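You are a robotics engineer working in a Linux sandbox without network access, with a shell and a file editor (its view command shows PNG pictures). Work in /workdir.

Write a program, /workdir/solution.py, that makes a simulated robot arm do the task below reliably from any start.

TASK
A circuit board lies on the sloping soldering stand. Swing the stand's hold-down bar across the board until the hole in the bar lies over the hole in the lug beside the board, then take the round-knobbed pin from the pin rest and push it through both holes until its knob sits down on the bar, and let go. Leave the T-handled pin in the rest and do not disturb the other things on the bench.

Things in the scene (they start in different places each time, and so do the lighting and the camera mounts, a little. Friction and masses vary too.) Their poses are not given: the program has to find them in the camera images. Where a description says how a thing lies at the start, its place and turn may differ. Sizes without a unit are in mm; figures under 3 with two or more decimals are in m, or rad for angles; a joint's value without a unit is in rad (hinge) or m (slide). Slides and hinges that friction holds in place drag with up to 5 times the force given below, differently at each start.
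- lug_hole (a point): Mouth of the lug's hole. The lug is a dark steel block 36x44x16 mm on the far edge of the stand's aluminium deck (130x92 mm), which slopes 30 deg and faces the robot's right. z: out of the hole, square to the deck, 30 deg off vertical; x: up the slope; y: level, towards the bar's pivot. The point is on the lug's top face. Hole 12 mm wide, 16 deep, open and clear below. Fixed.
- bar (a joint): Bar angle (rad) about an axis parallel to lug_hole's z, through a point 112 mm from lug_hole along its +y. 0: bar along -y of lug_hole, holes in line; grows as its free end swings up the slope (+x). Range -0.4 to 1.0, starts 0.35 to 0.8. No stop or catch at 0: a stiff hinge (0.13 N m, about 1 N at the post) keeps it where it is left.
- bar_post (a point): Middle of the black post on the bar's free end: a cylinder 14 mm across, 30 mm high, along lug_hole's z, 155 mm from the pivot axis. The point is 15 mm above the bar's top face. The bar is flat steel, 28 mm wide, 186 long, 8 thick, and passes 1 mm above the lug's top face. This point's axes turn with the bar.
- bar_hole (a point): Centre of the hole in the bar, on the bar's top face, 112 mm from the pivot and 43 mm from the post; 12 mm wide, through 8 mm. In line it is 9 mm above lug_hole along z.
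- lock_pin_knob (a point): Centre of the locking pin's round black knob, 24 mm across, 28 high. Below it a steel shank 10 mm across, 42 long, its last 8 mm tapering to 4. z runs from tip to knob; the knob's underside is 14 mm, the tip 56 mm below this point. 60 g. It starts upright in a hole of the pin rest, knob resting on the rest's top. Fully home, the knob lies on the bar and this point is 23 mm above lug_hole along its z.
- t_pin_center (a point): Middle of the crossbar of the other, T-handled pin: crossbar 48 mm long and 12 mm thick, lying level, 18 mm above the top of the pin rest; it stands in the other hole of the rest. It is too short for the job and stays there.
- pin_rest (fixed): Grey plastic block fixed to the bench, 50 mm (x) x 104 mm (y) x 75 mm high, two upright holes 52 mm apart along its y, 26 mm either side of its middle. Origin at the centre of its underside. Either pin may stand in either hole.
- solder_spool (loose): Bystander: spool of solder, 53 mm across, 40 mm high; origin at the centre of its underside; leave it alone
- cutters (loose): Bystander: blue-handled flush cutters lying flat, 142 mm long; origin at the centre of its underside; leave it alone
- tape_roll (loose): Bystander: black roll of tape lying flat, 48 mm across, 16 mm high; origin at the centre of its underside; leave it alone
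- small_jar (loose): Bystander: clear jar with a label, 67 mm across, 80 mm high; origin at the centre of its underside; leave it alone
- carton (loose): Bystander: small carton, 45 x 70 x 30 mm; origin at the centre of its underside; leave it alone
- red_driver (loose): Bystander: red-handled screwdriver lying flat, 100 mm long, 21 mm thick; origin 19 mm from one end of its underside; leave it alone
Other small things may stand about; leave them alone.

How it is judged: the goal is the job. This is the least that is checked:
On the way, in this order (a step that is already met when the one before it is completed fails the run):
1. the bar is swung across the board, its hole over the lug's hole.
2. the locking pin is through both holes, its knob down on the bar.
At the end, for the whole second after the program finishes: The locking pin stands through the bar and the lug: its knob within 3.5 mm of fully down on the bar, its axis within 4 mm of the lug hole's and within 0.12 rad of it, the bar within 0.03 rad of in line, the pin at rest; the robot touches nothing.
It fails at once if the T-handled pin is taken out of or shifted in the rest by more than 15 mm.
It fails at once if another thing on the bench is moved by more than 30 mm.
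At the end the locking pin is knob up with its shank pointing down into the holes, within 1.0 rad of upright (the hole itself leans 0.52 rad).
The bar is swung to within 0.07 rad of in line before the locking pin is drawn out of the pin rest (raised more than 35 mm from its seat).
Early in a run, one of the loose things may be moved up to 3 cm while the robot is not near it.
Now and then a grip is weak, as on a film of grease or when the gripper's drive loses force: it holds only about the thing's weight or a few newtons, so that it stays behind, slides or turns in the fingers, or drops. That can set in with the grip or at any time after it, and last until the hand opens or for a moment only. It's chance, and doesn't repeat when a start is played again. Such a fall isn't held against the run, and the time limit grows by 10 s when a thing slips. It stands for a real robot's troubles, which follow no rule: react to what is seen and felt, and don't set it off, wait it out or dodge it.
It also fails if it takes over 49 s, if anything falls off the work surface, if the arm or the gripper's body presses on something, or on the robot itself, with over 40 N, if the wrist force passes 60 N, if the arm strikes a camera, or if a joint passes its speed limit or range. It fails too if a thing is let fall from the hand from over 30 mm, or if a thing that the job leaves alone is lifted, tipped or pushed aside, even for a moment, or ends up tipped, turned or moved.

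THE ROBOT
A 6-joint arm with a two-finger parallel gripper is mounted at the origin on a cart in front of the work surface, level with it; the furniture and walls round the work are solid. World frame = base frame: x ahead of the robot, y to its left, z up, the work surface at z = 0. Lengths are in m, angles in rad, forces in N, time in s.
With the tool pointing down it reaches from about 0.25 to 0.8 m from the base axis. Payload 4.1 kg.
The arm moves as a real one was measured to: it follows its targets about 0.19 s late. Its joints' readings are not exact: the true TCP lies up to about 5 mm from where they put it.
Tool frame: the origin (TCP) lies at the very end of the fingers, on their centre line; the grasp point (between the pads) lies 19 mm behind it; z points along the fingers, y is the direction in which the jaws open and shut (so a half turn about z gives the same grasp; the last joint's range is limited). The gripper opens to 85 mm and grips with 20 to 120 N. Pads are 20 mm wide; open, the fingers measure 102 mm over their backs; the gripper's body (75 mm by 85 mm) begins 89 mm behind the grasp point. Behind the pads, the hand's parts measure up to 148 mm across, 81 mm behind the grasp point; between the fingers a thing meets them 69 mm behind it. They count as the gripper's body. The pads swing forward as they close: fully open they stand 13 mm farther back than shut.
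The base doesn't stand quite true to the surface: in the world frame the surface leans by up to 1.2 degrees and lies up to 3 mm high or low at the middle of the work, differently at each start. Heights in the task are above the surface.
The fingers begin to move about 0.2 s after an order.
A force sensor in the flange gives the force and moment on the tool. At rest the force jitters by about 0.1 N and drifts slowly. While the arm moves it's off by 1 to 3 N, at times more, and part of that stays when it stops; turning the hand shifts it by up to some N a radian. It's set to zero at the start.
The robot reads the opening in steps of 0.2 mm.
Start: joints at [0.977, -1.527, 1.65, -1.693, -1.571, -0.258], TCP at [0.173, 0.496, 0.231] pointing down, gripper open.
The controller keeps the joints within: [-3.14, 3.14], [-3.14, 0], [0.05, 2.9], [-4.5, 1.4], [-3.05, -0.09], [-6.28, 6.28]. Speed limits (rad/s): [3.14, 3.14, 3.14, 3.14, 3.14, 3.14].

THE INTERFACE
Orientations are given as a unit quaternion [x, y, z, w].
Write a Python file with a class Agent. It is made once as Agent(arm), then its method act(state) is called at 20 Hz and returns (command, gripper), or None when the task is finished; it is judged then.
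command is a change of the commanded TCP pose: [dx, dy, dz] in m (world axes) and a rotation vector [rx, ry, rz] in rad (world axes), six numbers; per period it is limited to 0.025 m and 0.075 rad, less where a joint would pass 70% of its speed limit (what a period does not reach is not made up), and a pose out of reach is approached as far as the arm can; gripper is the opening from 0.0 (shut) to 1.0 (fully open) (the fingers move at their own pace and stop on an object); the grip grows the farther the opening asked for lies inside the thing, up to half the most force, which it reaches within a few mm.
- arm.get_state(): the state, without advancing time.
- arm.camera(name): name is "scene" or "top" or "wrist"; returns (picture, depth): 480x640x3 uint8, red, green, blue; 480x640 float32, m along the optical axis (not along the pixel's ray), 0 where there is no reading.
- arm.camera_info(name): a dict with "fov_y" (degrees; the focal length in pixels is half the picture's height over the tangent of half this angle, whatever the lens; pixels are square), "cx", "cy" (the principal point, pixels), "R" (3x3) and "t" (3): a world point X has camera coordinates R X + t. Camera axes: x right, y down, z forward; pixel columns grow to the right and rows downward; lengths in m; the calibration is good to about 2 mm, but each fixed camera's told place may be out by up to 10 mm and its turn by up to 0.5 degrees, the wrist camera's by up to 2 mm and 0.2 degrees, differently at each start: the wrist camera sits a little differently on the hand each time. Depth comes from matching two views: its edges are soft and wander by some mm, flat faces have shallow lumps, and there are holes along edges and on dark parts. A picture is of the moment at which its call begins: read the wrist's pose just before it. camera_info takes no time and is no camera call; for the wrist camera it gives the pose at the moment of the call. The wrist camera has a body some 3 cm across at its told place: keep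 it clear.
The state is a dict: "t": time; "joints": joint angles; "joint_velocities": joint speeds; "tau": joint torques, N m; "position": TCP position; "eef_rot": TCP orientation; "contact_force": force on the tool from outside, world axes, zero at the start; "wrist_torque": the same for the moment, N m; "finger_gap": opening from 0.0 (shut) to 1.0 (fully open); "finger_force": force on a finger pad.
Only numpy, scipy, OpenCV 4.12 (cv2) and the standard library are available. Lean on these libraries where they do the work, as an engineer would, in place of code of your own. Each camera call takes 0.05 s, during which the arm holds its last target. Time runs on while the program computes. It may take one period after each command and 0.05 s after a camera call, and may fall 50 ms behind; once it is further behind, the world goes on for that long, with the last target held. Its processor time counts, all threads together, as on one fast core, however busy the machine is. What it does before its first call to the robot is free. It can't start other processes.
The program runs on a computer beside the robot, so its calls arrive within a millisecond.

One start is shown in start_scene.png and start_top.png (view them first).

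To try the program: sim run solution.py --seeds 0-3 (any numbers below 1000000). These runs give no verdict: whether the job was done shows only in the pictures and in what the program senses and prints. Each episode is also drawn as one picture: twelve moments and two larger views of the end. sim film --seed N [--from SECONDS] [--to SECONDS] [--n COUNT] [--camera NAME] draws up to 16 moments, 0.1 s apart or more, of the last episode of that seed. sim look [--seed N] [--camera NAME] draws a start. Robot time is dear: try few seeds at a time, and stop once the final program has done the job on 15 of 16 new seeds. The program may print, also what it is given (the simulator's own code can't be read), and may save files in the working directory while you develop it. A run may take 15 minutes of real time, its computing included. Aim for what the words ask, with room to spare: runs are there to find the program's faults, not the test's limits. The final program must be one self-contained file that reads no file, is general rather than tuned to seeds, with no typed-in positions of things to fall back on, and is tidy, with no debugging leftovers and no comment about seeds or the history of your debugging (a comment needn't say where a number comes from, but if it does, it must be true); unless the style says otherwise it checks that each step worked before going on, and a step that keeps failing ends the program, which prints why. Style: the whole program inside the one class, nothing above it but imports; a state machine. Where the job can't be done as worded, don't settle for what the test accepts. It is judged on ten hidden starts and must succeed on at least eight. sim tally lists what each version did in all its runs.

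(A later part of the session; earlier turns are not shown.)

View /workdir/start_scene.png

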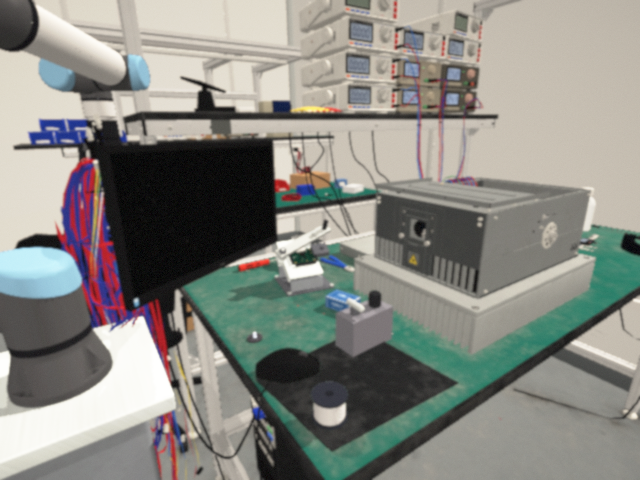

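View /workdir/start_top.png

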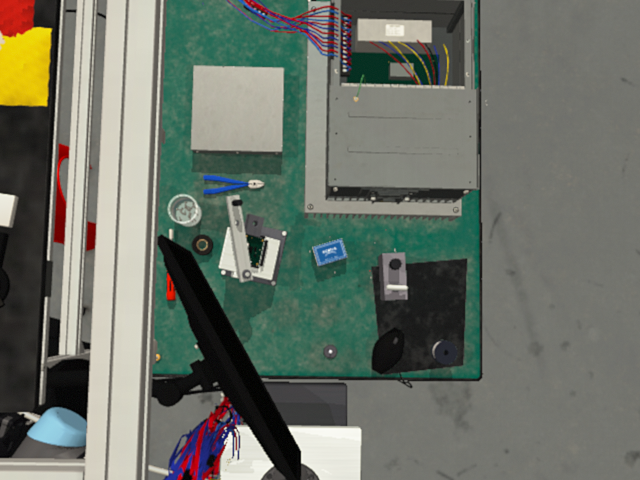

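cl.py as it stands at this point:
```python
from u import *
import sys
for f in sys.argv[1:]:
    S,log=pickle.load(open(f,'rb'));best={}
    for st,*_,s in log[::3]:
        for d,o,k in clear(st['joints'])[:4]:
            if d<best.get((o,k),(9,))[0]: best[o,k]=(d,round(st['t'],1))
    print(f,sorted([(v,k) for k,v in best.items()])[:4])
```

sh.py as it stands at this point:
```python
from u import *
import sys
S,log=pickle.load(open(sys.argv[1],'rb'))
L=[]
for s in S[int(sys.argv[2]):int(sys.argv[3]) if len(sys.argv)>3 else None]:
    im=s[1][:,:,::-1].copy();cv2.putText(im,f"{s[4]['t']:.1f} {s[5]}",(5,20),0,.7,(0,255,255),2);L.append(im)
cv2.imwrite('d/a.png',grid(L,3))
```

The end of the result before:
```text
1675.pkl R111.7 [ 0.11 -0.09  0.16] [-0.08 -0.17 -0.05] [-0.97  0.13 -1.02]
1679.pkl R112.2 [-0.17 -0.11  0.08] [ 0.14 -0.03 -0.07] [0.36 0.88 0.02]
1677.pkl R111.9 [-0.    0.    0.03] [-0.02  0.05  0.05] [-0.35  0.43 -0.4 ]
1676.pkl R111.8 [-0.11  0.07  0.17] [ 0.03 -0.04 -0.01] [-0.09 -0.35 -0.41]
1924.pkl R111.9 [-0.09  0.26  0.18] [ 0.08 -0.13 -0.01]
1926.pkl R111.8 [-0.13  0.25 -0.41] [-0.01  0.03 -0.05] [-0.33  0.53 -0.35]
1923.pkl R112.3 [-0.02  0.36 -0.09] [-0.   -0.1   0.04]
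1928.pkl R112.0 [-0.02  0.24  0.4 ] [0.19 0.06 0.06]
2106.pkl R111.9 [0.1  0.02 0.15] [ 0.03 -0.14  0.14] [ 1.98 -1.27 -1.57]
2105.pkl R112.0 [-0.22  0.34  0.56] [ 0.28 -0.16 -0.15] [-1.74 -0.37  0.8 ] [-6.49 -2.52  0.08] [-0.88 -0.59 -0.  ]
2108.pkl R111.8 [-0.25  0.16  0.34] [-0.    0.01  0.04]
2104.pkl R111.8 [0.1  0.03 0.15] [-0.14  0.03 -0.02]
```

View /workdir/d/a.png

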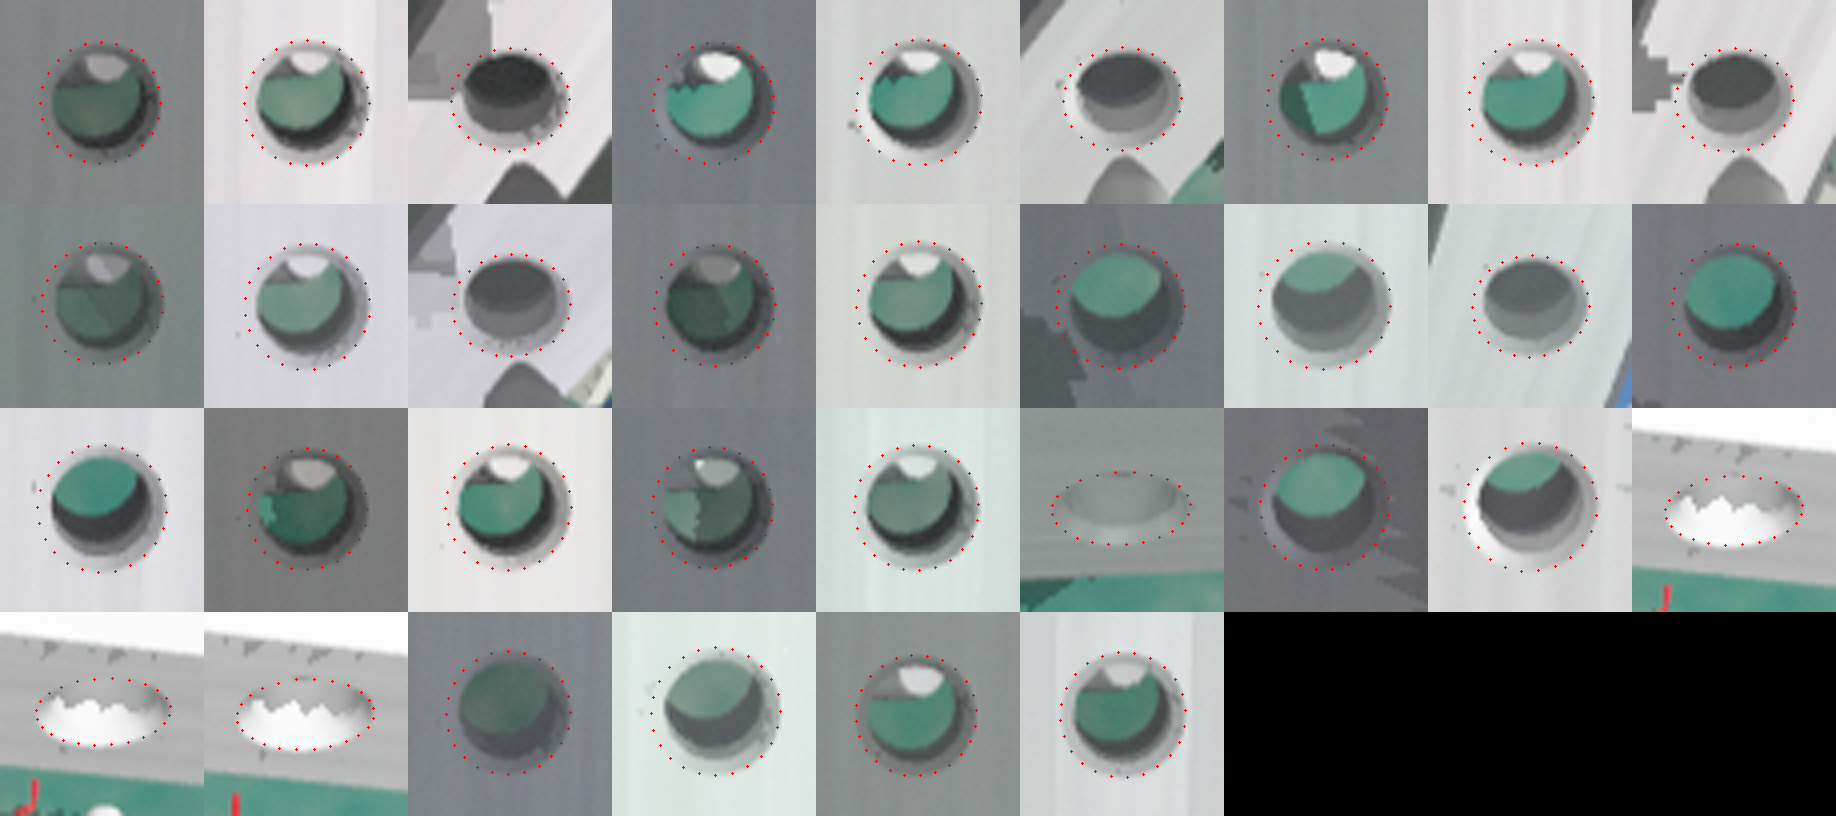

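```bash
cd /workdir; cat > fa.py <<'E'

_Dev=Agent
class Agent(_Dev):
    _k=0;_m=False
    def act(s,st):
        if s.state=='draw_pin' and s.visits['draw_pin']==1:
            s._k+=1
            if s._k>14: st=dict(st,finger_force=5.)
        return super().act(st)
    def insert_pin(s):
        if not s._m: s._m=True; s.mouth=s.mouth+s.stand.apply([0,.009,0]); r=True
        else: r=False
        try: return (yield from super().insert_pin())
        finally:
            if r: s.mouth=s.mouth-s.stand.apply([0,.009,0])
E
cat > fb.py <<'E'

_Dev=Agent
class Agent(_Dev):
    _k=0
    def act(s,st):
        if s.state=='draw_pin' and s.visits['draw_pin']==1:
            s._k+=1
            r=super().act(dict(st,finger_force=60.))
            return (r[0],.03/.085) if s._k<12 else r
        return super().act(st)
    def check_pin(s):
        r=yield from super().check_pin()
        return 'press_pin' if s.visits['check_pin']==1 else r
E
cat solution.py devtail.py fa.py > fault_a.py; cat solution.py devtail.py fb.py > fault_b.py; sim run fault_a.py --seeds 14;  sim run fault_b.py --seeds 15
```

```text
seed 14: ran (36.05 s, 0.05 s of it while the program computed)
  peaks (forces smoothed over 0.04 s; joint_speed as a share of its limit): {'wrist_N': 17.44, 'joint_speed': 0.58}
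  printed:
    [0.1 survey] [5.0 come_in] [5.3 measure_stand bar=0.6379] [6.5 measure_lug tilt=[20. 12.]] [11.7 swing_bar bar=-0.0004] [12.6 check_bar bar=-0.0001] [14.1 find_pin sc=0.69] [16.5 grip_pin att=[-16. -13. 130.] room=34] 17.2 s, draw_pin: the grip has gone weak.
    [17.2 draw_pin] [19.9 set_pin_back] [20.9 find_pin sc=0.67] [23.3 grip_pin att=[-16. -13. 130.] room=34] [24.6 draw_pin held=[-0.3  0.3 -6.3] 20.2 sc=0.76] [25.9 carry_pin att=[ 13. -22. 129.] room=40] [26.4 aim_pin held=[-0.3  0.3 -6.3] 20.1 sc=0.82] 28.2 s, insert_pin: the pin did not go in.
    [28.2 insert_pin] [29.3 aim_pin held=[-0.3  0.1 -6.2] 20.0 sc=0.84] [33.1 insert_pin] [34.2 release_pin] Done: the knob is -0.1 mm off the bar.
    [34.7 check_pin sc=0.69] 
    LOG /workdir/d/run_218472931_2305.pkl weak []
seed 14 drawn, picture: /workdir/pics/film_21_14.png
1 run
seed 15: ran (35.57 s, 0.07 s of it while the program computed)
  peaks (forces smoothed over 0.04 s; joint_speed as a share of its limit): {'wrist_N': 10.55, 'joint_speed': 0.58}
  printed:
    [0.1 survey] [4.8 come_in] [5.2 measure_stand bar=0.6105] [6.5 measure_lug tilt=[0. 0.]] [11.5 swing_bar bar=0.0003] [12.3 check_bar bar=0.0002] [14.0 find_pin sc=0.70] [16.4 grip_pin att=[ -3. -20. 170.] room=35] 17.4 s, draw_pin: the pin has left the fingers.
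    [17.4 draw_pin] [17.9 lost_pin] [19.0 find_pin sc=0.68] [21.3 grip_pin att=[ -3. -20. 170.] room=35] [22.6 draw_pin held=[ 0.4 -1.5 -6.6] 19.5 sc=0.92] [24.3 carry_pin att=[ 28. -39. 193.] room=40] [24.8 aim_pin held=[ 0.4 -1.7 -6.7] 19.5 sc=0.84] [28.5 insert_pin] [29.6 release_pin] Done: the knob is 0.2 mm off the bar.
    [30.1 check_pin sc=0.66] [33.8 press_pin] Done: the knob is 0.1 mm off the bar.
    [34.2 check_pin sc=0.67] 
    LOG /workdir/d/run_218517990_2324.pkl weak []
seed 15 drawn, picture: /workdir/pics/film_22_15.png
1 run
```

```bash
cd /workdir; python3 cl.py d/run_218472931_2305.pkl d/run_218517990_2324.pkl; python3 sh.py d/run_218472931_2305.pkl 3 9; awk 'length>105' solution.py | wc -l; cat solution.py
```

View /workdir/d/a.png

```text
d/run_218472931_2305.pkl [((0.019, 0.0), ('upright', 'hand')), ((0.027, 1.1), ('shelf', 'hand')), ((0.028, 0.0), ('upright', 'cam')), ((0.031, 0.0), ('upright', 'w2'))]
d/run_218517990_2324.pkl [((0.019, 0.0), ('upright', 'hand')), ((0.021, 15.8), ('mon', 'upper')), ((0.028, 0.0), ('upright', 'cam')), ((0.028, 1.1), ('shelf', 'hand'))]
8
from collections import Counter
from types import SimpleNamespace

import cv2
import numpy as np
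from scipy import ndimage
from scipy.interpolate import CubicSpline
from scipy.optimize import least_squares
from scipy.spatial import cKDTree
from scipy.spatial.transform import Rotation


class Agent:
    """Swings the hold-down bar over the lug and locks it with the round-knobbed pin.

    A state machine: each state is a generator method that yields one command per
    period and returns the name of the next state. Lengths are in metres.
    """

    class Retry(Exception):
        """A step's check failed; `state` is where to go on from, None to give up."""

        def __init__(self, why, state):
            super().__init__(why)
            self.state = state

    PERIOD = 0.05
    MAX_OPENING = 0.085
    UP = np.array([0.0, 0.0, 1.0])
    TO_ROBOT = np.array([-1.0, 0.0, 0.0])

    # The stand.
    SLOPE = np.radians(30)
    HOLE_RIMS = ((0.0075, 0.0), (0.006, 0.0015))  # radius and depth of the chamfer's two edges
    PIVOT_TO_HOLE = 0.112
    PIVOT_TO_POST = 0.155
    POST_RADIUS = 0.007
    POST_HEIGHT = 0.030
    BAR_OVER_LUG = 0.009
    BAR_OVER_DECK = 0.019

    # The pin, measured along its axis from the centre of the knob, and its rest.
    KNOB_RADIUS = 0.012
    KNOB_HALF = 0.014
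    SHANK_RADIUS = 0.005
    TAPER_START = 0.048
    PIN_TIP = 0.056
    REST_HEIGHT = 0.075
    REST_SIZE = (0.050, 0.104)

    # The arm (a UR5e): shoulder height, the two long links, and the wrist's offsets.
    SHOULDER = np.array([0.0, 0.0, 0.1625])
    UPPER_ARM, FOREARM = 0.425, 0.3922
    UPPER_ARM_OFFSET, WRIST_OFFSET, WRIST_LINK, WRIST_TO_TCP = 0.138, 0.1333, 0.0997, 0.308
    AMPLE_ROOM = 0.04

    # The way from the start pose in under the shelf's corner and over the monitor.
    WAY_IN = ((0.145, 0.43, 0.34), (0.13, 0.33, 0.45), (0.26, 0.22, 0.48), (0.37, 0.01, 0.45))
    # Leaning on the pin, the wrist camera sees the shank below the knob.
    LEAN = np.radians(20)
    POST_GAP = 0.030
    KNOB_GAP = 0.040
    NARROW_GAP = 0.035
    SQUEEZE = 0.012
    PAD_HALF = 0.011
    GRIP_DEPTH = 0.007
    HOVER = 0.016
    FIRM_GRIP = 25.0
    STEEPEST_LEAN = np.radians(66)
    BAR_TOLERANCE = 0.0007
    MAX_VISITS = 5

    def __init__(self, arm):
        self.arm = arm
        self.state = "survey"
        self.steps = self.survey()
        self.visits = Counter()
        self.now = None
        self.position = None
        self.rotation = None
        self.gap = self.MAX_OPENING
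        self.holding = False
        self.pin_samples = self.sample_pin()

    def act(self, state):
        self.now = state
        if self.position is None:
            self.position = np.array(state["position"])
            self.rotation = Rotation.from_quat(state["eef_rot"])
        while self.state is not None:
            try:
                return next(self.steps)
            except StopIteration as end:
                self.enter(end.value)
            except self.Retry as failure:
                print(f"{state['t']:.1f} s, {self.state}: {failure}.")
                if failure.state is None:
                    print("Giving up.")
                self.enter(failure.state)
        return None

    def enter(self, state):
        self.visits[state] += 1
        if self.visits[state] > self.MAX_VISITS:
            print(f"Giving up: {state} was tried {self.MAX_VISITS} times.")
            state = None
        self.state = state
        if state is not None:
            self.steps = getattr(self, state)()

    # ------------------------------------------------------------------ states

    def survey(self):
        """Find the bench, the stand and the pin rest roughly, from above."""
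        yield from self.hold(0.05)
        view = self.look("top")
        x, y, _ = np.moveaxis(view.points, -1, 0)
        view.reachable = view.valid & (x > 0.25) & (np.hypot(x, y) < 0.85)
        self.fit_bench(view.points[view.reachable][::7])
        view.height = self.over_bench(view.points)
        self.deck, self.normal = self.find_deck(view)
        self.rest = self.find_rest(view)
        self.furniture = self.map_furniture(view, self.look("scene"))
        return "come_in"

    def come_in(self):
        """Cross the monitor and face the deck."""
        position, rotation = self.deck_view_pose()
        yield from self.move([*self.WAY_IN, position], rotation, speed=0.21)
        return "measure_stand"

    def measure_stand(self):
        """Find the deck's plane, both holes and the pivot."""
        yield from self.go(*self.deck_view_pose())
        yield from self.settle()
        view = self.look("wrist")
        self.normal, on_bar = self.fit_stand_plane(view)
        lug = self.find_hole(view, on_bar - self.BAR_OVER_LUG * self.normal, 0.09)
        hole = self.find_hole(view, on_bar, 0.11)
        if lug is None or hole is None:
            self.deck = on_bar - self.BAR_OVER_DECK * self.normal
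            raise self.Retry("cannot see both holes", "measure_stand")
        self.pivot = hole + self.PIVOT_TO_HOLE * self.bar_direction(view, hole)
        self.set_mouth(lug + self.BAR_OVER_LUG * self.normal)
        if abs(np.linalg.norm(self.pivot - self.mouth) - self.PIVOT_TO_HOLE) > 0.005:
            raise self.Retry("the holes do not fit the bar's pivot", "measure_stand")
        self.bar_angle = self.angle_of(hole)
        return "measure_lug"

    def measure_lug(self):
        """Measure the lug's hole from the very pose from which the bar will be checked."""
        self.post_tilt = self.roomiest(
            self.lattice(np.radians([0, 7, 14, 20]), np.radians([0, 6, 12])),
            lambda tilt: [self.post_pose(angle, height, tilt)
                          for angle in (0.0, self.bar_angle) for height in (0.01, 0.05)],
            lambda tilt: 0.015 * tilt[0] + 0.03 * tilt[1])
        self.check_pose = self.post_pose(0.0, self.POST_HEIGHT + 0.022)
        yield from self.go(*self.check_pose)
        yield from self.settle()
        drop = self.BAR_OVER_LUG * self.normal
        lug = self.find_hole(self.look("wrist"), self.mouth - drop, 0.008)
        if lug is None:
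            raise self.Retry("lost the lug's hole", "measure_stand")
        self.pivot = self.pivot + lug + drop - self.mouth
        self.set_mouth(lug + drop)
        return "swing_bar"

    def swing_bar(self):
        """Straddle the post and push it round the pivot with one pad, watching the hole."""
        self.gap = self.POST_GAP
        low = 0.009 + np.sin(self.post_tilt) @ [self.PAD_HALF, self.POST_GAP / 2]
        high = self.POST_HEIGHT + 0.018
        play = (self.POST_GAP / 2 - self.POST_RADIUS) / self.PIVOT_TO_POST
        hand = self.bar_angle
        yield from self.go(*self.post_pose(hand, high))
        yield from self.approach(self.post_pose(hand, low)[0], "measure_stand")
        side = np.sign(self.bar_angle)
        goal = side * (min(0.03, abs(self.bar_angle) / 2) - play)
        for _ in range(4):
            yield from self.sweep(hand, goal, low)
            hand = goal
            yield from self.settle()
            self.measure_bar(0.015)
            if self.bar_in_line():
                break
            if np.sign(self.bar_angle) != side:
                side = -side
                goal -= 1.8 * side * play
            goal -= self.bar_angle
        yield from self.go(*self.post_pose(self.bar_angle, low + 0.010), speed=0.08)
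        return "check_bar"

    def check_bar(self):
        yield from self.go(*self.check_pose)
        yield from self.settle()
        self.measure_bar(0.04)
        if not self.bar_in_line(2):
            raise self.Retry(f"the bar is {self.bar_angle:.3f} rad out of line", "swing_bar")
        return "find_pin"

    def find_pin(self):
        """Look at the rest and find the round knob."""
        self.gap = self.KNOB_GAP
        rotation = self.grip_rotation(-self.bench_up, self.roomiest(
            self.bearings(120, 180),
            lambda side: [(self.rest - 0.026 * self.TO_ROBOT * far + 0.007 * self.UP,
                           self.grip_rotation(-self.bench_up, side, self.LEAN)) for far in (-1, 1)],
            self.facing_cost), self.LEAN)
        distance = 0.07 if self.visits["find_pin"] % 2 else 0.05
        position = self.rest + self.KNOB_HALF * self.UP - rotation.apply([0, 0, distance])
        yield from self.travel(position, rotation)
        yield from self.settle()
        self.pin = self.pin_in_rest(self.look("wrist"))
        if self.pin is None:
            raise self.Retry("no round knob in the rest",
                             "search_pin" if self.visits["draw_pin"] else "find_pin")
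        return "grip_pin"

    def grip_pin(self):
        """Come down round the knob and close on it."""
        rotation = self.rotation
        self.grip_position = self.pin.knob + rotation.apply([0, 0, self.GRIP_DEPTH])
        yield from self.go(self.grip_position + 0.03 * self.bench_up, rotation)
        yield from self.approach(self.grip_position, "find_pin")
        yield from self.close_on_knob("find_pin")
        return "draw_pin"

    def draw_pin(self):
        """Draw the pin straight up out of the rest and see that it is held well."""
        may_redo = self.visits["set_pin_back"] < 2
        for step in self.go(self.grip_position + 0.08 * self.bench_up, self.rotation, speed=0.09):
            yield step
            if may_redo and self.now["finger_force"] < self.FIRM_GRIP:
                raise self.Retry("the grip has gone weak", "set_pin_back")
        yield from self.settle()
        self.measure_held_pin(self.look("wrist"))
        slid = abs(self.held.knob[2] + self.GRIP_DEPTH) > 0.0035
        if may_redo and (slid or self.now["finger_force"] < self.FIRM_GRIP):
            raise self.Retry("the pin is slipping", "set_pin_back")
        return "carry_pin"

    def set_pin_back(self):
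        """Lower a badly held pin into the rest and let go, to grip it anew."""
        yield from self.go(self.grip_position + 0.024 * self.bench_up, self.rotation, speed=0.07)
        yield from self.settle()
        pin = self.pin_in_rest(self.look("wrist"), highest=0.036)
        if pin is not None:
            left = np.clip((pin.knob - self.pin.knob) @ self.bench_up - 0.003, 0, 0.024)
            yield from self.go(self.position - left * self.bench_up, self.rotation, speed=0.04)
        yield from self.let_go()
        yield from self.go(self.grip_position + 0.04 * self.bench_up, self.rotation)
        return "find_pin"

    def carry_pin(self):
        """Carry the pin over the post and lower it to just above the hole."""
        self.camera_side = self.side_for_insertion(self.held_lean())
        yield from self.travel(*self.insertion_pose(-self.POST_HEIGHT - 0.02))
        yield from self.go(*self.insertion_pose(-self.HOVER))
        return "aim_pin"

    def aim_pin(self):
        """See pin and hole in one picture, until the one points into the other."""
        for _ in range(4):
            yield from self.settle()
            view = self.look("wrist")
            self.measure_held_pin(view)
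            hole = self.find_hole(view, self.mouth, 0.006)
            if hole is not None:
                self.mouth = hole
            position, rotation = self.insertion_pose(-self.HOVER)
            if (np.linalg.norm(position - self.position) < 0.003
                    and (rotation * self.rotation.inv()).magnitude() < 0.06):
                return "insert_pin"
            yield from self.go(position, rotation, speed=0.06)
        raise self.Retry("the pin keeps moving in the fingers", "aim_pin")

    def insert_pin(self):
        """Push the pin home, giving way sideways."""
        zero = self.now["contact_force"]
        yield from self.go(*self.insertion_pose(-0.003), speed=0.04)
        shank = self.PIN_TIP - self.KNOB_HALF
        home, rotation = self.insertion_pose(shank)
        tips = (home - self.mouth) @ self.normal - self.PAD_HALF * abs(np.sin(self.held_lean()))
        home = home + max(0.0, 0.004 - tips) * self.normal
        yield from self.push(home, zero, entry=0.006)
        pin = self.pin_in_hole(self.look("wrist"))
        if pin is None or self.proud(pin) > shank - 0.018:
            yield from self.go(self.position + self.clear_of_hole() * self.normal, rotation, speed=0.04)
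            raise self.Retry("the pin did not go in", "aim_pin")
        return "release_pin"

    def release_pin(self):
        yield from self.let_go()
        yield from self.go(self.position + 0.045 * self.normal, self.rotation, speed=0.08)
        return "check_pin"

    def check_pin(self):
        """With the hand clear, see that the knob sits on the bar."""
        yield from self.settle()
        self.pin = self.pin_in_hole(self.look("wrist"))
        if self.pin is None:
            raise self.Retry("the pin is not in the hole", "search_pin")
        if self.proud(self.pin) > 0.002:
            raise self.Retry(f"the knob is {1000 * self.proud(self.pin):.1f} mm off the bar", "press_pin")
        print(f"Done: the knob is {1000 * self.proud(self.pin):.1f} mm off the bar.")
        return None

    def press_pin(self):
        """Press the knob down with the shut fingertips."""
        self.gap = 0.0
        rotation = self.frame(-self.normal, self.TO_ROBOT)
        top = self.mouth + (self.proud(self.pin) + 2 * self.KNOB_HALF) * self.normal
        yield from self.go(top + 0.025 * self.normal, rotation)
        yield from self.hold(0.3)
        zero = self.now["contact_force"]
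        yield from self.go(top + 0.004 * self.normal, rotation, speed=0.04)
        yield from self.push(self.mouth + 2 * self.KNOB_HALF * self.normal, zero, entry=0.05)
        yield from self.go(self.position + 0.02 * self.normal, rotation)
        self.gap = self.KNOB_GAP
        yield from self.go(*self.hole_view_pose())
        return "check_pin"

    def lost_pin(self):
        """The fingers are empty: look first where the pin may simply have stayed."""
        yield from self.let_go()
        from_hole = self.stand.inv().apply(self.position - self.mouth)
        if np.hypot(*from_hole[:2]) < 0.03 and from_hole[2] > 0:
            yield from self.go(self.position + max(0.02, 0.075 - from_hole[2]) * self.normal, self.rotation)
            return "check_pin"
        if np.linalg.norm((self.position - self.rest)[:2]) < 0.05:
            yield from self.rise_to(self.rest[2] + 0.07)
            return "find_pin"
        return "search_pin"

    def search_pin(self):
        """Look down on the bench from one place after another for the fallen pin."""
        self.gap = self.MAX_OPENING
< truncated lines 341-884 >
...     levels = layers(normal)[1] + np.array([0, self.BAR_OVER_DECK])
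        for tolerance in (0.003, 0.002, 0.0015, 0.0012):
            faces = [points[abs(points @ normal - level) < tolerance] for level in levels]
            if min(map(len, faces)) < 100:
                raise self.Retry("cannot tell the deck from the bar", "measure_stand")
            spread = np.vstack([face - face.mean(axis=0) for face in faces])
            normal = np.linalg.eigh(spread.T @ spread)[1][:, 0]
            normal *= np.sign(normal[2])
            levels = [face.mean(axis=0) @ normal for face in faces]
        return normal, middle + levels[1] * normal

    def find_hole(self, view, centre, reach):
        """Centre of a hole in the face through `centre`, within `reach` of it, or None."""
        step, rim = 0.0005, 0.013
        for reach, depth, least in ((reach, 0.003, 0.2), (0.005, 0.0012, 0.4)):
            _, height, to_world = self.rectify(view, centre, self.normal, reach + rim, step)
            sunk = (height < -depth) + 0.7 * np.isnan(height)
            score = (self.ring_mean(abs(height) < 0.003, 0.008, rim, step)
                     * self.ring_mean(sunk, 0, 0.006, step))
            margin = round(rim / step)
            _, best, _, (column, row) = cv2.minMaxLoc(score[margin:-margin, margin:-margin])
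            if best < least:
                return None
            face = height[row:row + 2 * margin, column:column + 2 * margin]
            centre = self.slide(view, to_world @ [column + margin, row + margin, 1], self.normal,
                                np.median(face[abs(face) < 0.003]))
        return self.fit_rims(view, centre)

    @staticmethod
    def slide(view, point, normal, rise):
        """The point moved along its line of sight until it is `rise` higher."""
        ray = point - view.eye
        return point + ray * rise / (ray @ normal)

    def fit_rims(self, view, centre):
        """Refine a hole's centre on the edges of its chamfer in the colour picture."""
        step, size, reach = 0.00015, 0.0085, 0.003
        colour, _, to_world = self.rectify(view, centre, self.normal, size + reach, step)
        colour = cv2.GaussianBlur(np.sqrt(np.maximum(colour, 0)), (0, 0), 1.5)
        down, across = np.gradient(colour, axis=(0, 1))
        edges = np.dstack([(a * b).sum(axis=2)
                           for a, b in ((across, across), (down, down), (across, down))])
        strength = np.sqrt(edges[..., :1] + edges[..., 1:2]) + 1e-6
        edges /= strength * (strength + 0.15)
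        half = round(size / step)
        template = np.zeros((2 * half + 1, 2 * half + 1, 3), np.float32)
        for radius, depth in self.HOLE_RIMS:
            seen = self.slide(view, centre - depth * self.normal, self.normal, depth) - centre
            shift = seen @ to_world[:, :2] / step
            y, x = np.mgrid[-half:half + 1, -half:half + 1] * step - shift[::-1, None, None]
            distance = np.hypot(x, y) + 1e-9
            ring = np.exp(-0.5 * ((distance - radius) / 0.00025) ** 2) / distance ** 2
            template += np.dstack([x * x * ring, y * y * ring, 2 * x * y * ring])
        column, row = cv2.minMaxLoc(cv2.matchTemplate(edges, template, cv2.TM_CCORR))[3]
        return to_world @ [column + half, row + half, 1]

    def bar_direction(self, view, hole):
        """The direction of the bar's centre line, from its hole to the pivot."""
        _, height, to_world = self.rectify(view, hole, self.normal, 0.1, 0.0005)
        rows, columns = np.nonzero(abs(height) < 0.004)
        cells = np.column_stack([columns, rows, np.ones(len(rows))]) @ to_world.T - hole
        level = self.level_to_pivot()
        direction = self.unit(cells[cells @ level > 0].mean(axis=0))
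        for _ in range(3):
            sideways = np.cross(self.normal, direction)
            along, across = cells @ direction, cells @ sideways
            strip = (along > -0.025) & (along < 0.092) & (abs(across) < 0.02)
            direction = self.unit(direction + np.polyfit(along[strip], across[strip], 1)[0] * sideways)
        return direction

    def measure_bar(self, reach):
        hole = self.find_hole(self.look("wrist"), self.mouth, reach)
        if hole is None:
            raise self.Retry("the bar's hole is not near the lug's", "measure_stand")
        self.bar_angle = self.angle_of(hole)

    def sample_pin(self):
        """Spots on the pin's surface: distance along the axis, radius, bearing, kind."""
        side = [(along, self.KNOB_RADIUS, bearing, 0)
                for along in (-0.009, 0.0, 0.009) for bearing in (-0.8, -0.4, 0.0, 0.4, 0.8)]
        top = [(-self.KNOB_HALF, 0.008, bearing, 1) for bearing in np.arange(8) * np.pi / 4]
        shank = [(along, self.SHANK_RADIUS, 0.0, 2) for along in np.linspace(0.02, 0.047, 10)]
        return np.array(side + top + [(-self.KNOB_HALF, 0.0, 0.0, 1)] + shank).T

    def score_pins(self, view, knobs, axes, tolerance):
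        """For pin poses (knob centre, axis to the tip), how well the view bears each out.

        A spot on the pin's near side counts for the pose if the depth there agrees and
        the knob is dark, against it if the camera sees through it, and not if hidden.
        """
        along, radius, bearing, kind = self.pin_samples
        to_eye = view.eye - knobs
        to_eye /= np.linalg.norm(to_eye, axis=1)[:, None]
        sideways = np.cross(axes, to_eye)
        sideways /= np.linalg.norm(sideways, axis=1)[:, None] + 1e-9
        basis = np.stack([axes, np.cross(sideways, axes), sideways], axis=2)
        local = np.array([along, radius * np.cos(bearing), radius * np.sin(bearing)])
        lens = view.projection
        u, v, depth = np.moveaxis(
            lens[:, :3] @ basis @ local + (knobs @ lens[:, :3].T + lens[:, 3])[..., None], 1, 0)
        rows = np.clip(np.rint(v / depth).astype(int), 0, view.depth.shape[0] - 1)
        columns = np.clip(np.rint(u / depth).astype(int), 0, view.depth.shape[1] - 1)
        seen = view.depth[rows, columns]
        votes = np.clip(1.5 - abs(seen - depth) / tolerance, 0, 1)
        votes[seen == 0] = 0.3
        votes *= view.dark[rows, columns] | (kind == 2)
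        votes[seen > depth + 2 * tolerance] = -1
        votes[np.outer((axes * to_eye).sum(axis=1) > -0.2, kind == 1)] = 0.3
        return votes.mean(axis=1)

    def pin_distance(self, points, knob, axis):
        """Signed distances of points from the pin's surface."""
        along = (points - knob) @ axis
        radial = np.linalg.norm(points - knob - along[:, None] * axis, axis=1)
        taper = np.interp(along, [self.TAPER_START, self.PIN_TIP], [self.SHANK_RADIUS, 0.002])
        return np.minimum(np.maximum(radial - self.KNOB_RADIUS, abs(along) - self.KNOB_HALF),
                          np.maximum(radial - taper, np.maximum(along - self.PIN_TIP, -along)))

    def locate_pin(self, view, knobs, axes, turns=(), keep=None, least=0.45):
        """The best of some pin poses, refined on the depth points, or None.

        The refinement may turn the pin about the directions in `turns`; `keep` picks the
        points that it may use.
        """
        knobs, axes = (a.reshape(-1, 3) for a in np.broadcast_arrays(knobs[:, None], axes[None]))
        best = self.score_pins(view, knobs, axes, 0.004).argmax()
        knob, axis = knobs[best], axes[best]
        points = view.points[::2, ::2][view.valid[::2, ::2]]
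        points = points[((points - knob.astype(np.float32)) ** 2).sum(axis=1) < 0.06 ** 2]
        if keep is not None:
            points = points[keep(points)]
        turns = np.reshape(turns, (-1, 3))

        def pose(change):
            return knob + change[:3], Rotation.from_rotvec(change[3:] @ turns * 30).apply(axis)

        for band in (0.004, 0.002):
            near = points[abs(self.pin_distance(points, knob, axis)) < band]
            if len(near) < 40:
                return None
            fit = least_squares(lambda change: self.pin_distance(near, *pose(change)),
                                np.zeros(3 + len(turns)), loss="cauchy", f_scale=0.0007,
                                x_scale=0.001, max_nfev=12)
            knob, axis = pose(fit.x)
        score = self.score_pins(view, knob[None], axis[None], 0.003)[0]
        return SimpleNamespace(knob=knob, axis=axis, score=score) if score > least else None

    @staticmethod
    def lattice(*ranges):
        return np.stack(np.meshgrid(*ranges), axis=-1).reshape(-1, len(ranges))

    def pin_in_rest(self, view, highest=0.012):
        """The pin standing in the rest, or None."""
        up = self.bench_up
        across = np.arange(-0.048, 0.049, 0.004)
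        knobs = self.rest + self.lattice(across, across, self.KNOB_HALF + np.arange(-0.012, highest + 0.001, 0.004))
        return self.locate_pin(view, knobs, -up[None], least=0.38,
                               keep=lambda points: self.off_the_pads(view, points))

    def pin_in_hole(self, view):
        """The pin standing in the bar's hole at any depth, or None."""
        across = np.arange(-0.003, 0.0031, 0.003)
        knobs = self.mouth + self.stand.apply(
            self.lattice(across, across, np.arange(self.KNOB_HALF, self.PIN_TIP, 0.002)))
        return self.locate_pin(view, knobs, -self.normal[None], least=0.33,
                               keep=lambda points: self.off_the_pads(view, points)
                               & ((points - self.mouth) @ self.normal > 0.003))

    def off_the_pads(self, view, points):
        tool = view.tool.inv().apply(points - view.tcp)
        return (abs(tool[:, 1]) < 0.009) | (tool[:, 2] > 0.003)

    def measure_held_pin(self, view):
        """Record where the pin lies between the pads, in the tool's frame."""
        knobs = self.lattice(np.arange(-0.012, 0.0121, 0.003), [0.0], np.arange(-0.033, 0.0151, 0.003))
        leans = np.radians(np.arange(-30, 136, 5))
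        axes = np.column_stack([np.sin(leans), 0 * leans, np.cos(leans)])
        pin = self.locate_pin(view, view.tcp + view.tool.apply(knobs), view.tool.apply(axes),
                              turns=view.tool.apply([0, 1, 0]),
                              keep=lambda points: self.off_the_pads(view, points))
        if pin is None:
            raise self.Retry("cannot see the pin in the fingers", self.state)
        back = view.tool.inv()
        self.held = SimpleNamespace(knob=back.apply(pin.knob - view.tcp), axis=back.apply(pin.axis),
                                    score=pin.score)

    def scenery(self, view, stride):
        """The view's sound points, without the hand's own, and which of them are dark."""
        smooth = cv2.morphologyEx(np.where(view.valid, view.depth, cv2.dilate(view.depth, None)),
                                  cv2.MORPH_GRADIENT, np.ones((3, 3))) < 0.012
        sound = (view.valid & smooth)[::stride, ::stride]
        points, dark = view.points[::stride, ::stride][sound], view.dark[::stride, ::stride][sound]
        beyond = (points - view.tcp) @ view.tool.apply([0, 0, 1]) > 0.004
        return points[beyond], dark[beyond]

    def note_surroundings(self, view):
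        """Keep what the view shows of the bench, and fit the bench's plane to it anew."""
        self.surroundings.append(self.scenery(view, 3)[0])
        self.fit_bench(self.surroundings[-1])

    def clutter(self, pin):
        """A search tree of the things seen on the bench, solid below their tops, but for the pin."""
        for index, points in enumerate(self.surroundings):
            flat = points - np.outer(self.over_bench(points) - self.over_bench(pin.knob), self.UP)
            own = (np.minimum(self.pin_distance(points, pin.knob, pin.axis),
                              self.pin_distance(flat, pin.knob, pin.axis)) < 0.005)
            self.surroundings[index] = points[~(own & (points[:, 2] < pin.knob[2] + 0.02))]
        points = np.vstack(self.surroundings)
        points = points[(self.over_bench(points) > 0.007) & (points[:, 2] < 0.3)]
        cell = 0.004
        points = points[np.argsort(-points[:, 2])]
        keys = np.rint(points[:, :2] / cell) @ [1000, 1]
        tops = points[np.unique(keys, return_index=True)[1]]
        solid = np.vstack([tops - depth * self.UP for depth in np.arange(0, 0.12, 0.007)])
        return cKDTree(solid[self.over_bench(solid) > 0.003], balanced_tree=False)

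    def fallen_pin(self, view, near=None):
        """The pin lying anywhere in the view, or near a place; None if it is not there."""
        points, dark = self.scenery(view, 2)
        height = self.over_bench(points)
        points = points[dark & (height > 0.017) & (height < 0.14)]
        if near is not None:
            points = points[np.linalg.norm(points - near, axis=1) < 0.06]
        points = points[np.unique(np.rint(points / 0.006), axis=0, return_index=True)[1]]
        if len(points) == 0:
            return None
        rays = points - view.eye
        knobs = points + 0.011 * rays / np.linalg.norm(rays, axis=1)[:, None]
        level = self.bearings(0, 359)
        axes = np.vstack([np.cos(dip) * level[::every] - np.sin(dip) * self.UP
                          for dip, every in ((0, 1), (0.3, 2))])
        scores = np.column_stack([self.score_pins(view, knobs, np.tile(axis, (len(knobs), 1)), 0.005)
                                  for axis in axes]).max(axis=1)
        found = []
        for _ in range(6):
            best = knobs[scores.argmax()]
            scores[np.linalg.norm(knobs - best, axis=1) < 0.02] = -1
            around = best + self.lattice(*[[-0.004, 0, 0.004]] * 3)
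            dips = np.vstack([np.cos(dip) * level - np.sin(dip) * self.UP for dip in (-0.3, 0, 0.23, 0.5)])
            pin = self.locate_pin(view, around, dips, turns=np.eye(3), least=0.7,
                                  keep=lambda points: self.over_bench(points) > 0.004)
            if pin is not None and self.stands_alone(view, pin):
                found.append(pin)
        return max(found, key=lambda pin: pin.score, default=None)

    def stands_alone(self, view, pin):
        """Whether the shank is bright and the camera sees past the pin, as on no other dark thing."""

        def sample(picture, along, across):
            sideways = self.unit(np.cross(pin.axis, view.eye - pin.knob))
            spots = pin.knob + self.lattice(along, across) @ [pin.axis, sideways]
            u, v, depth = view.projection @ np.column_stack([spots, np.ones(len(spots))]).T
            return ndimage.map_coordinates(picture, [v / depth, u / depth], order=0), depth

        shank, knob = np.linspace(0.022, 0.044, 5), np.linspace(-0.008, 0.008, 3)
        for along, across in ((shank, [-0.01, 0.01]), (knob, [-0.017, 0.017])):
            seen, depth = sample(view.depth, along, across)
            if np.mean((seen == 0) | (seen > depth)) < 0.5:
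                return False
        grey = view.image.min(axis=2)
        return np.median(sample(grey, shank, [0])[0]) > 1.5 * np.median(sample(grey, knob, [0])[0]) + 15
```

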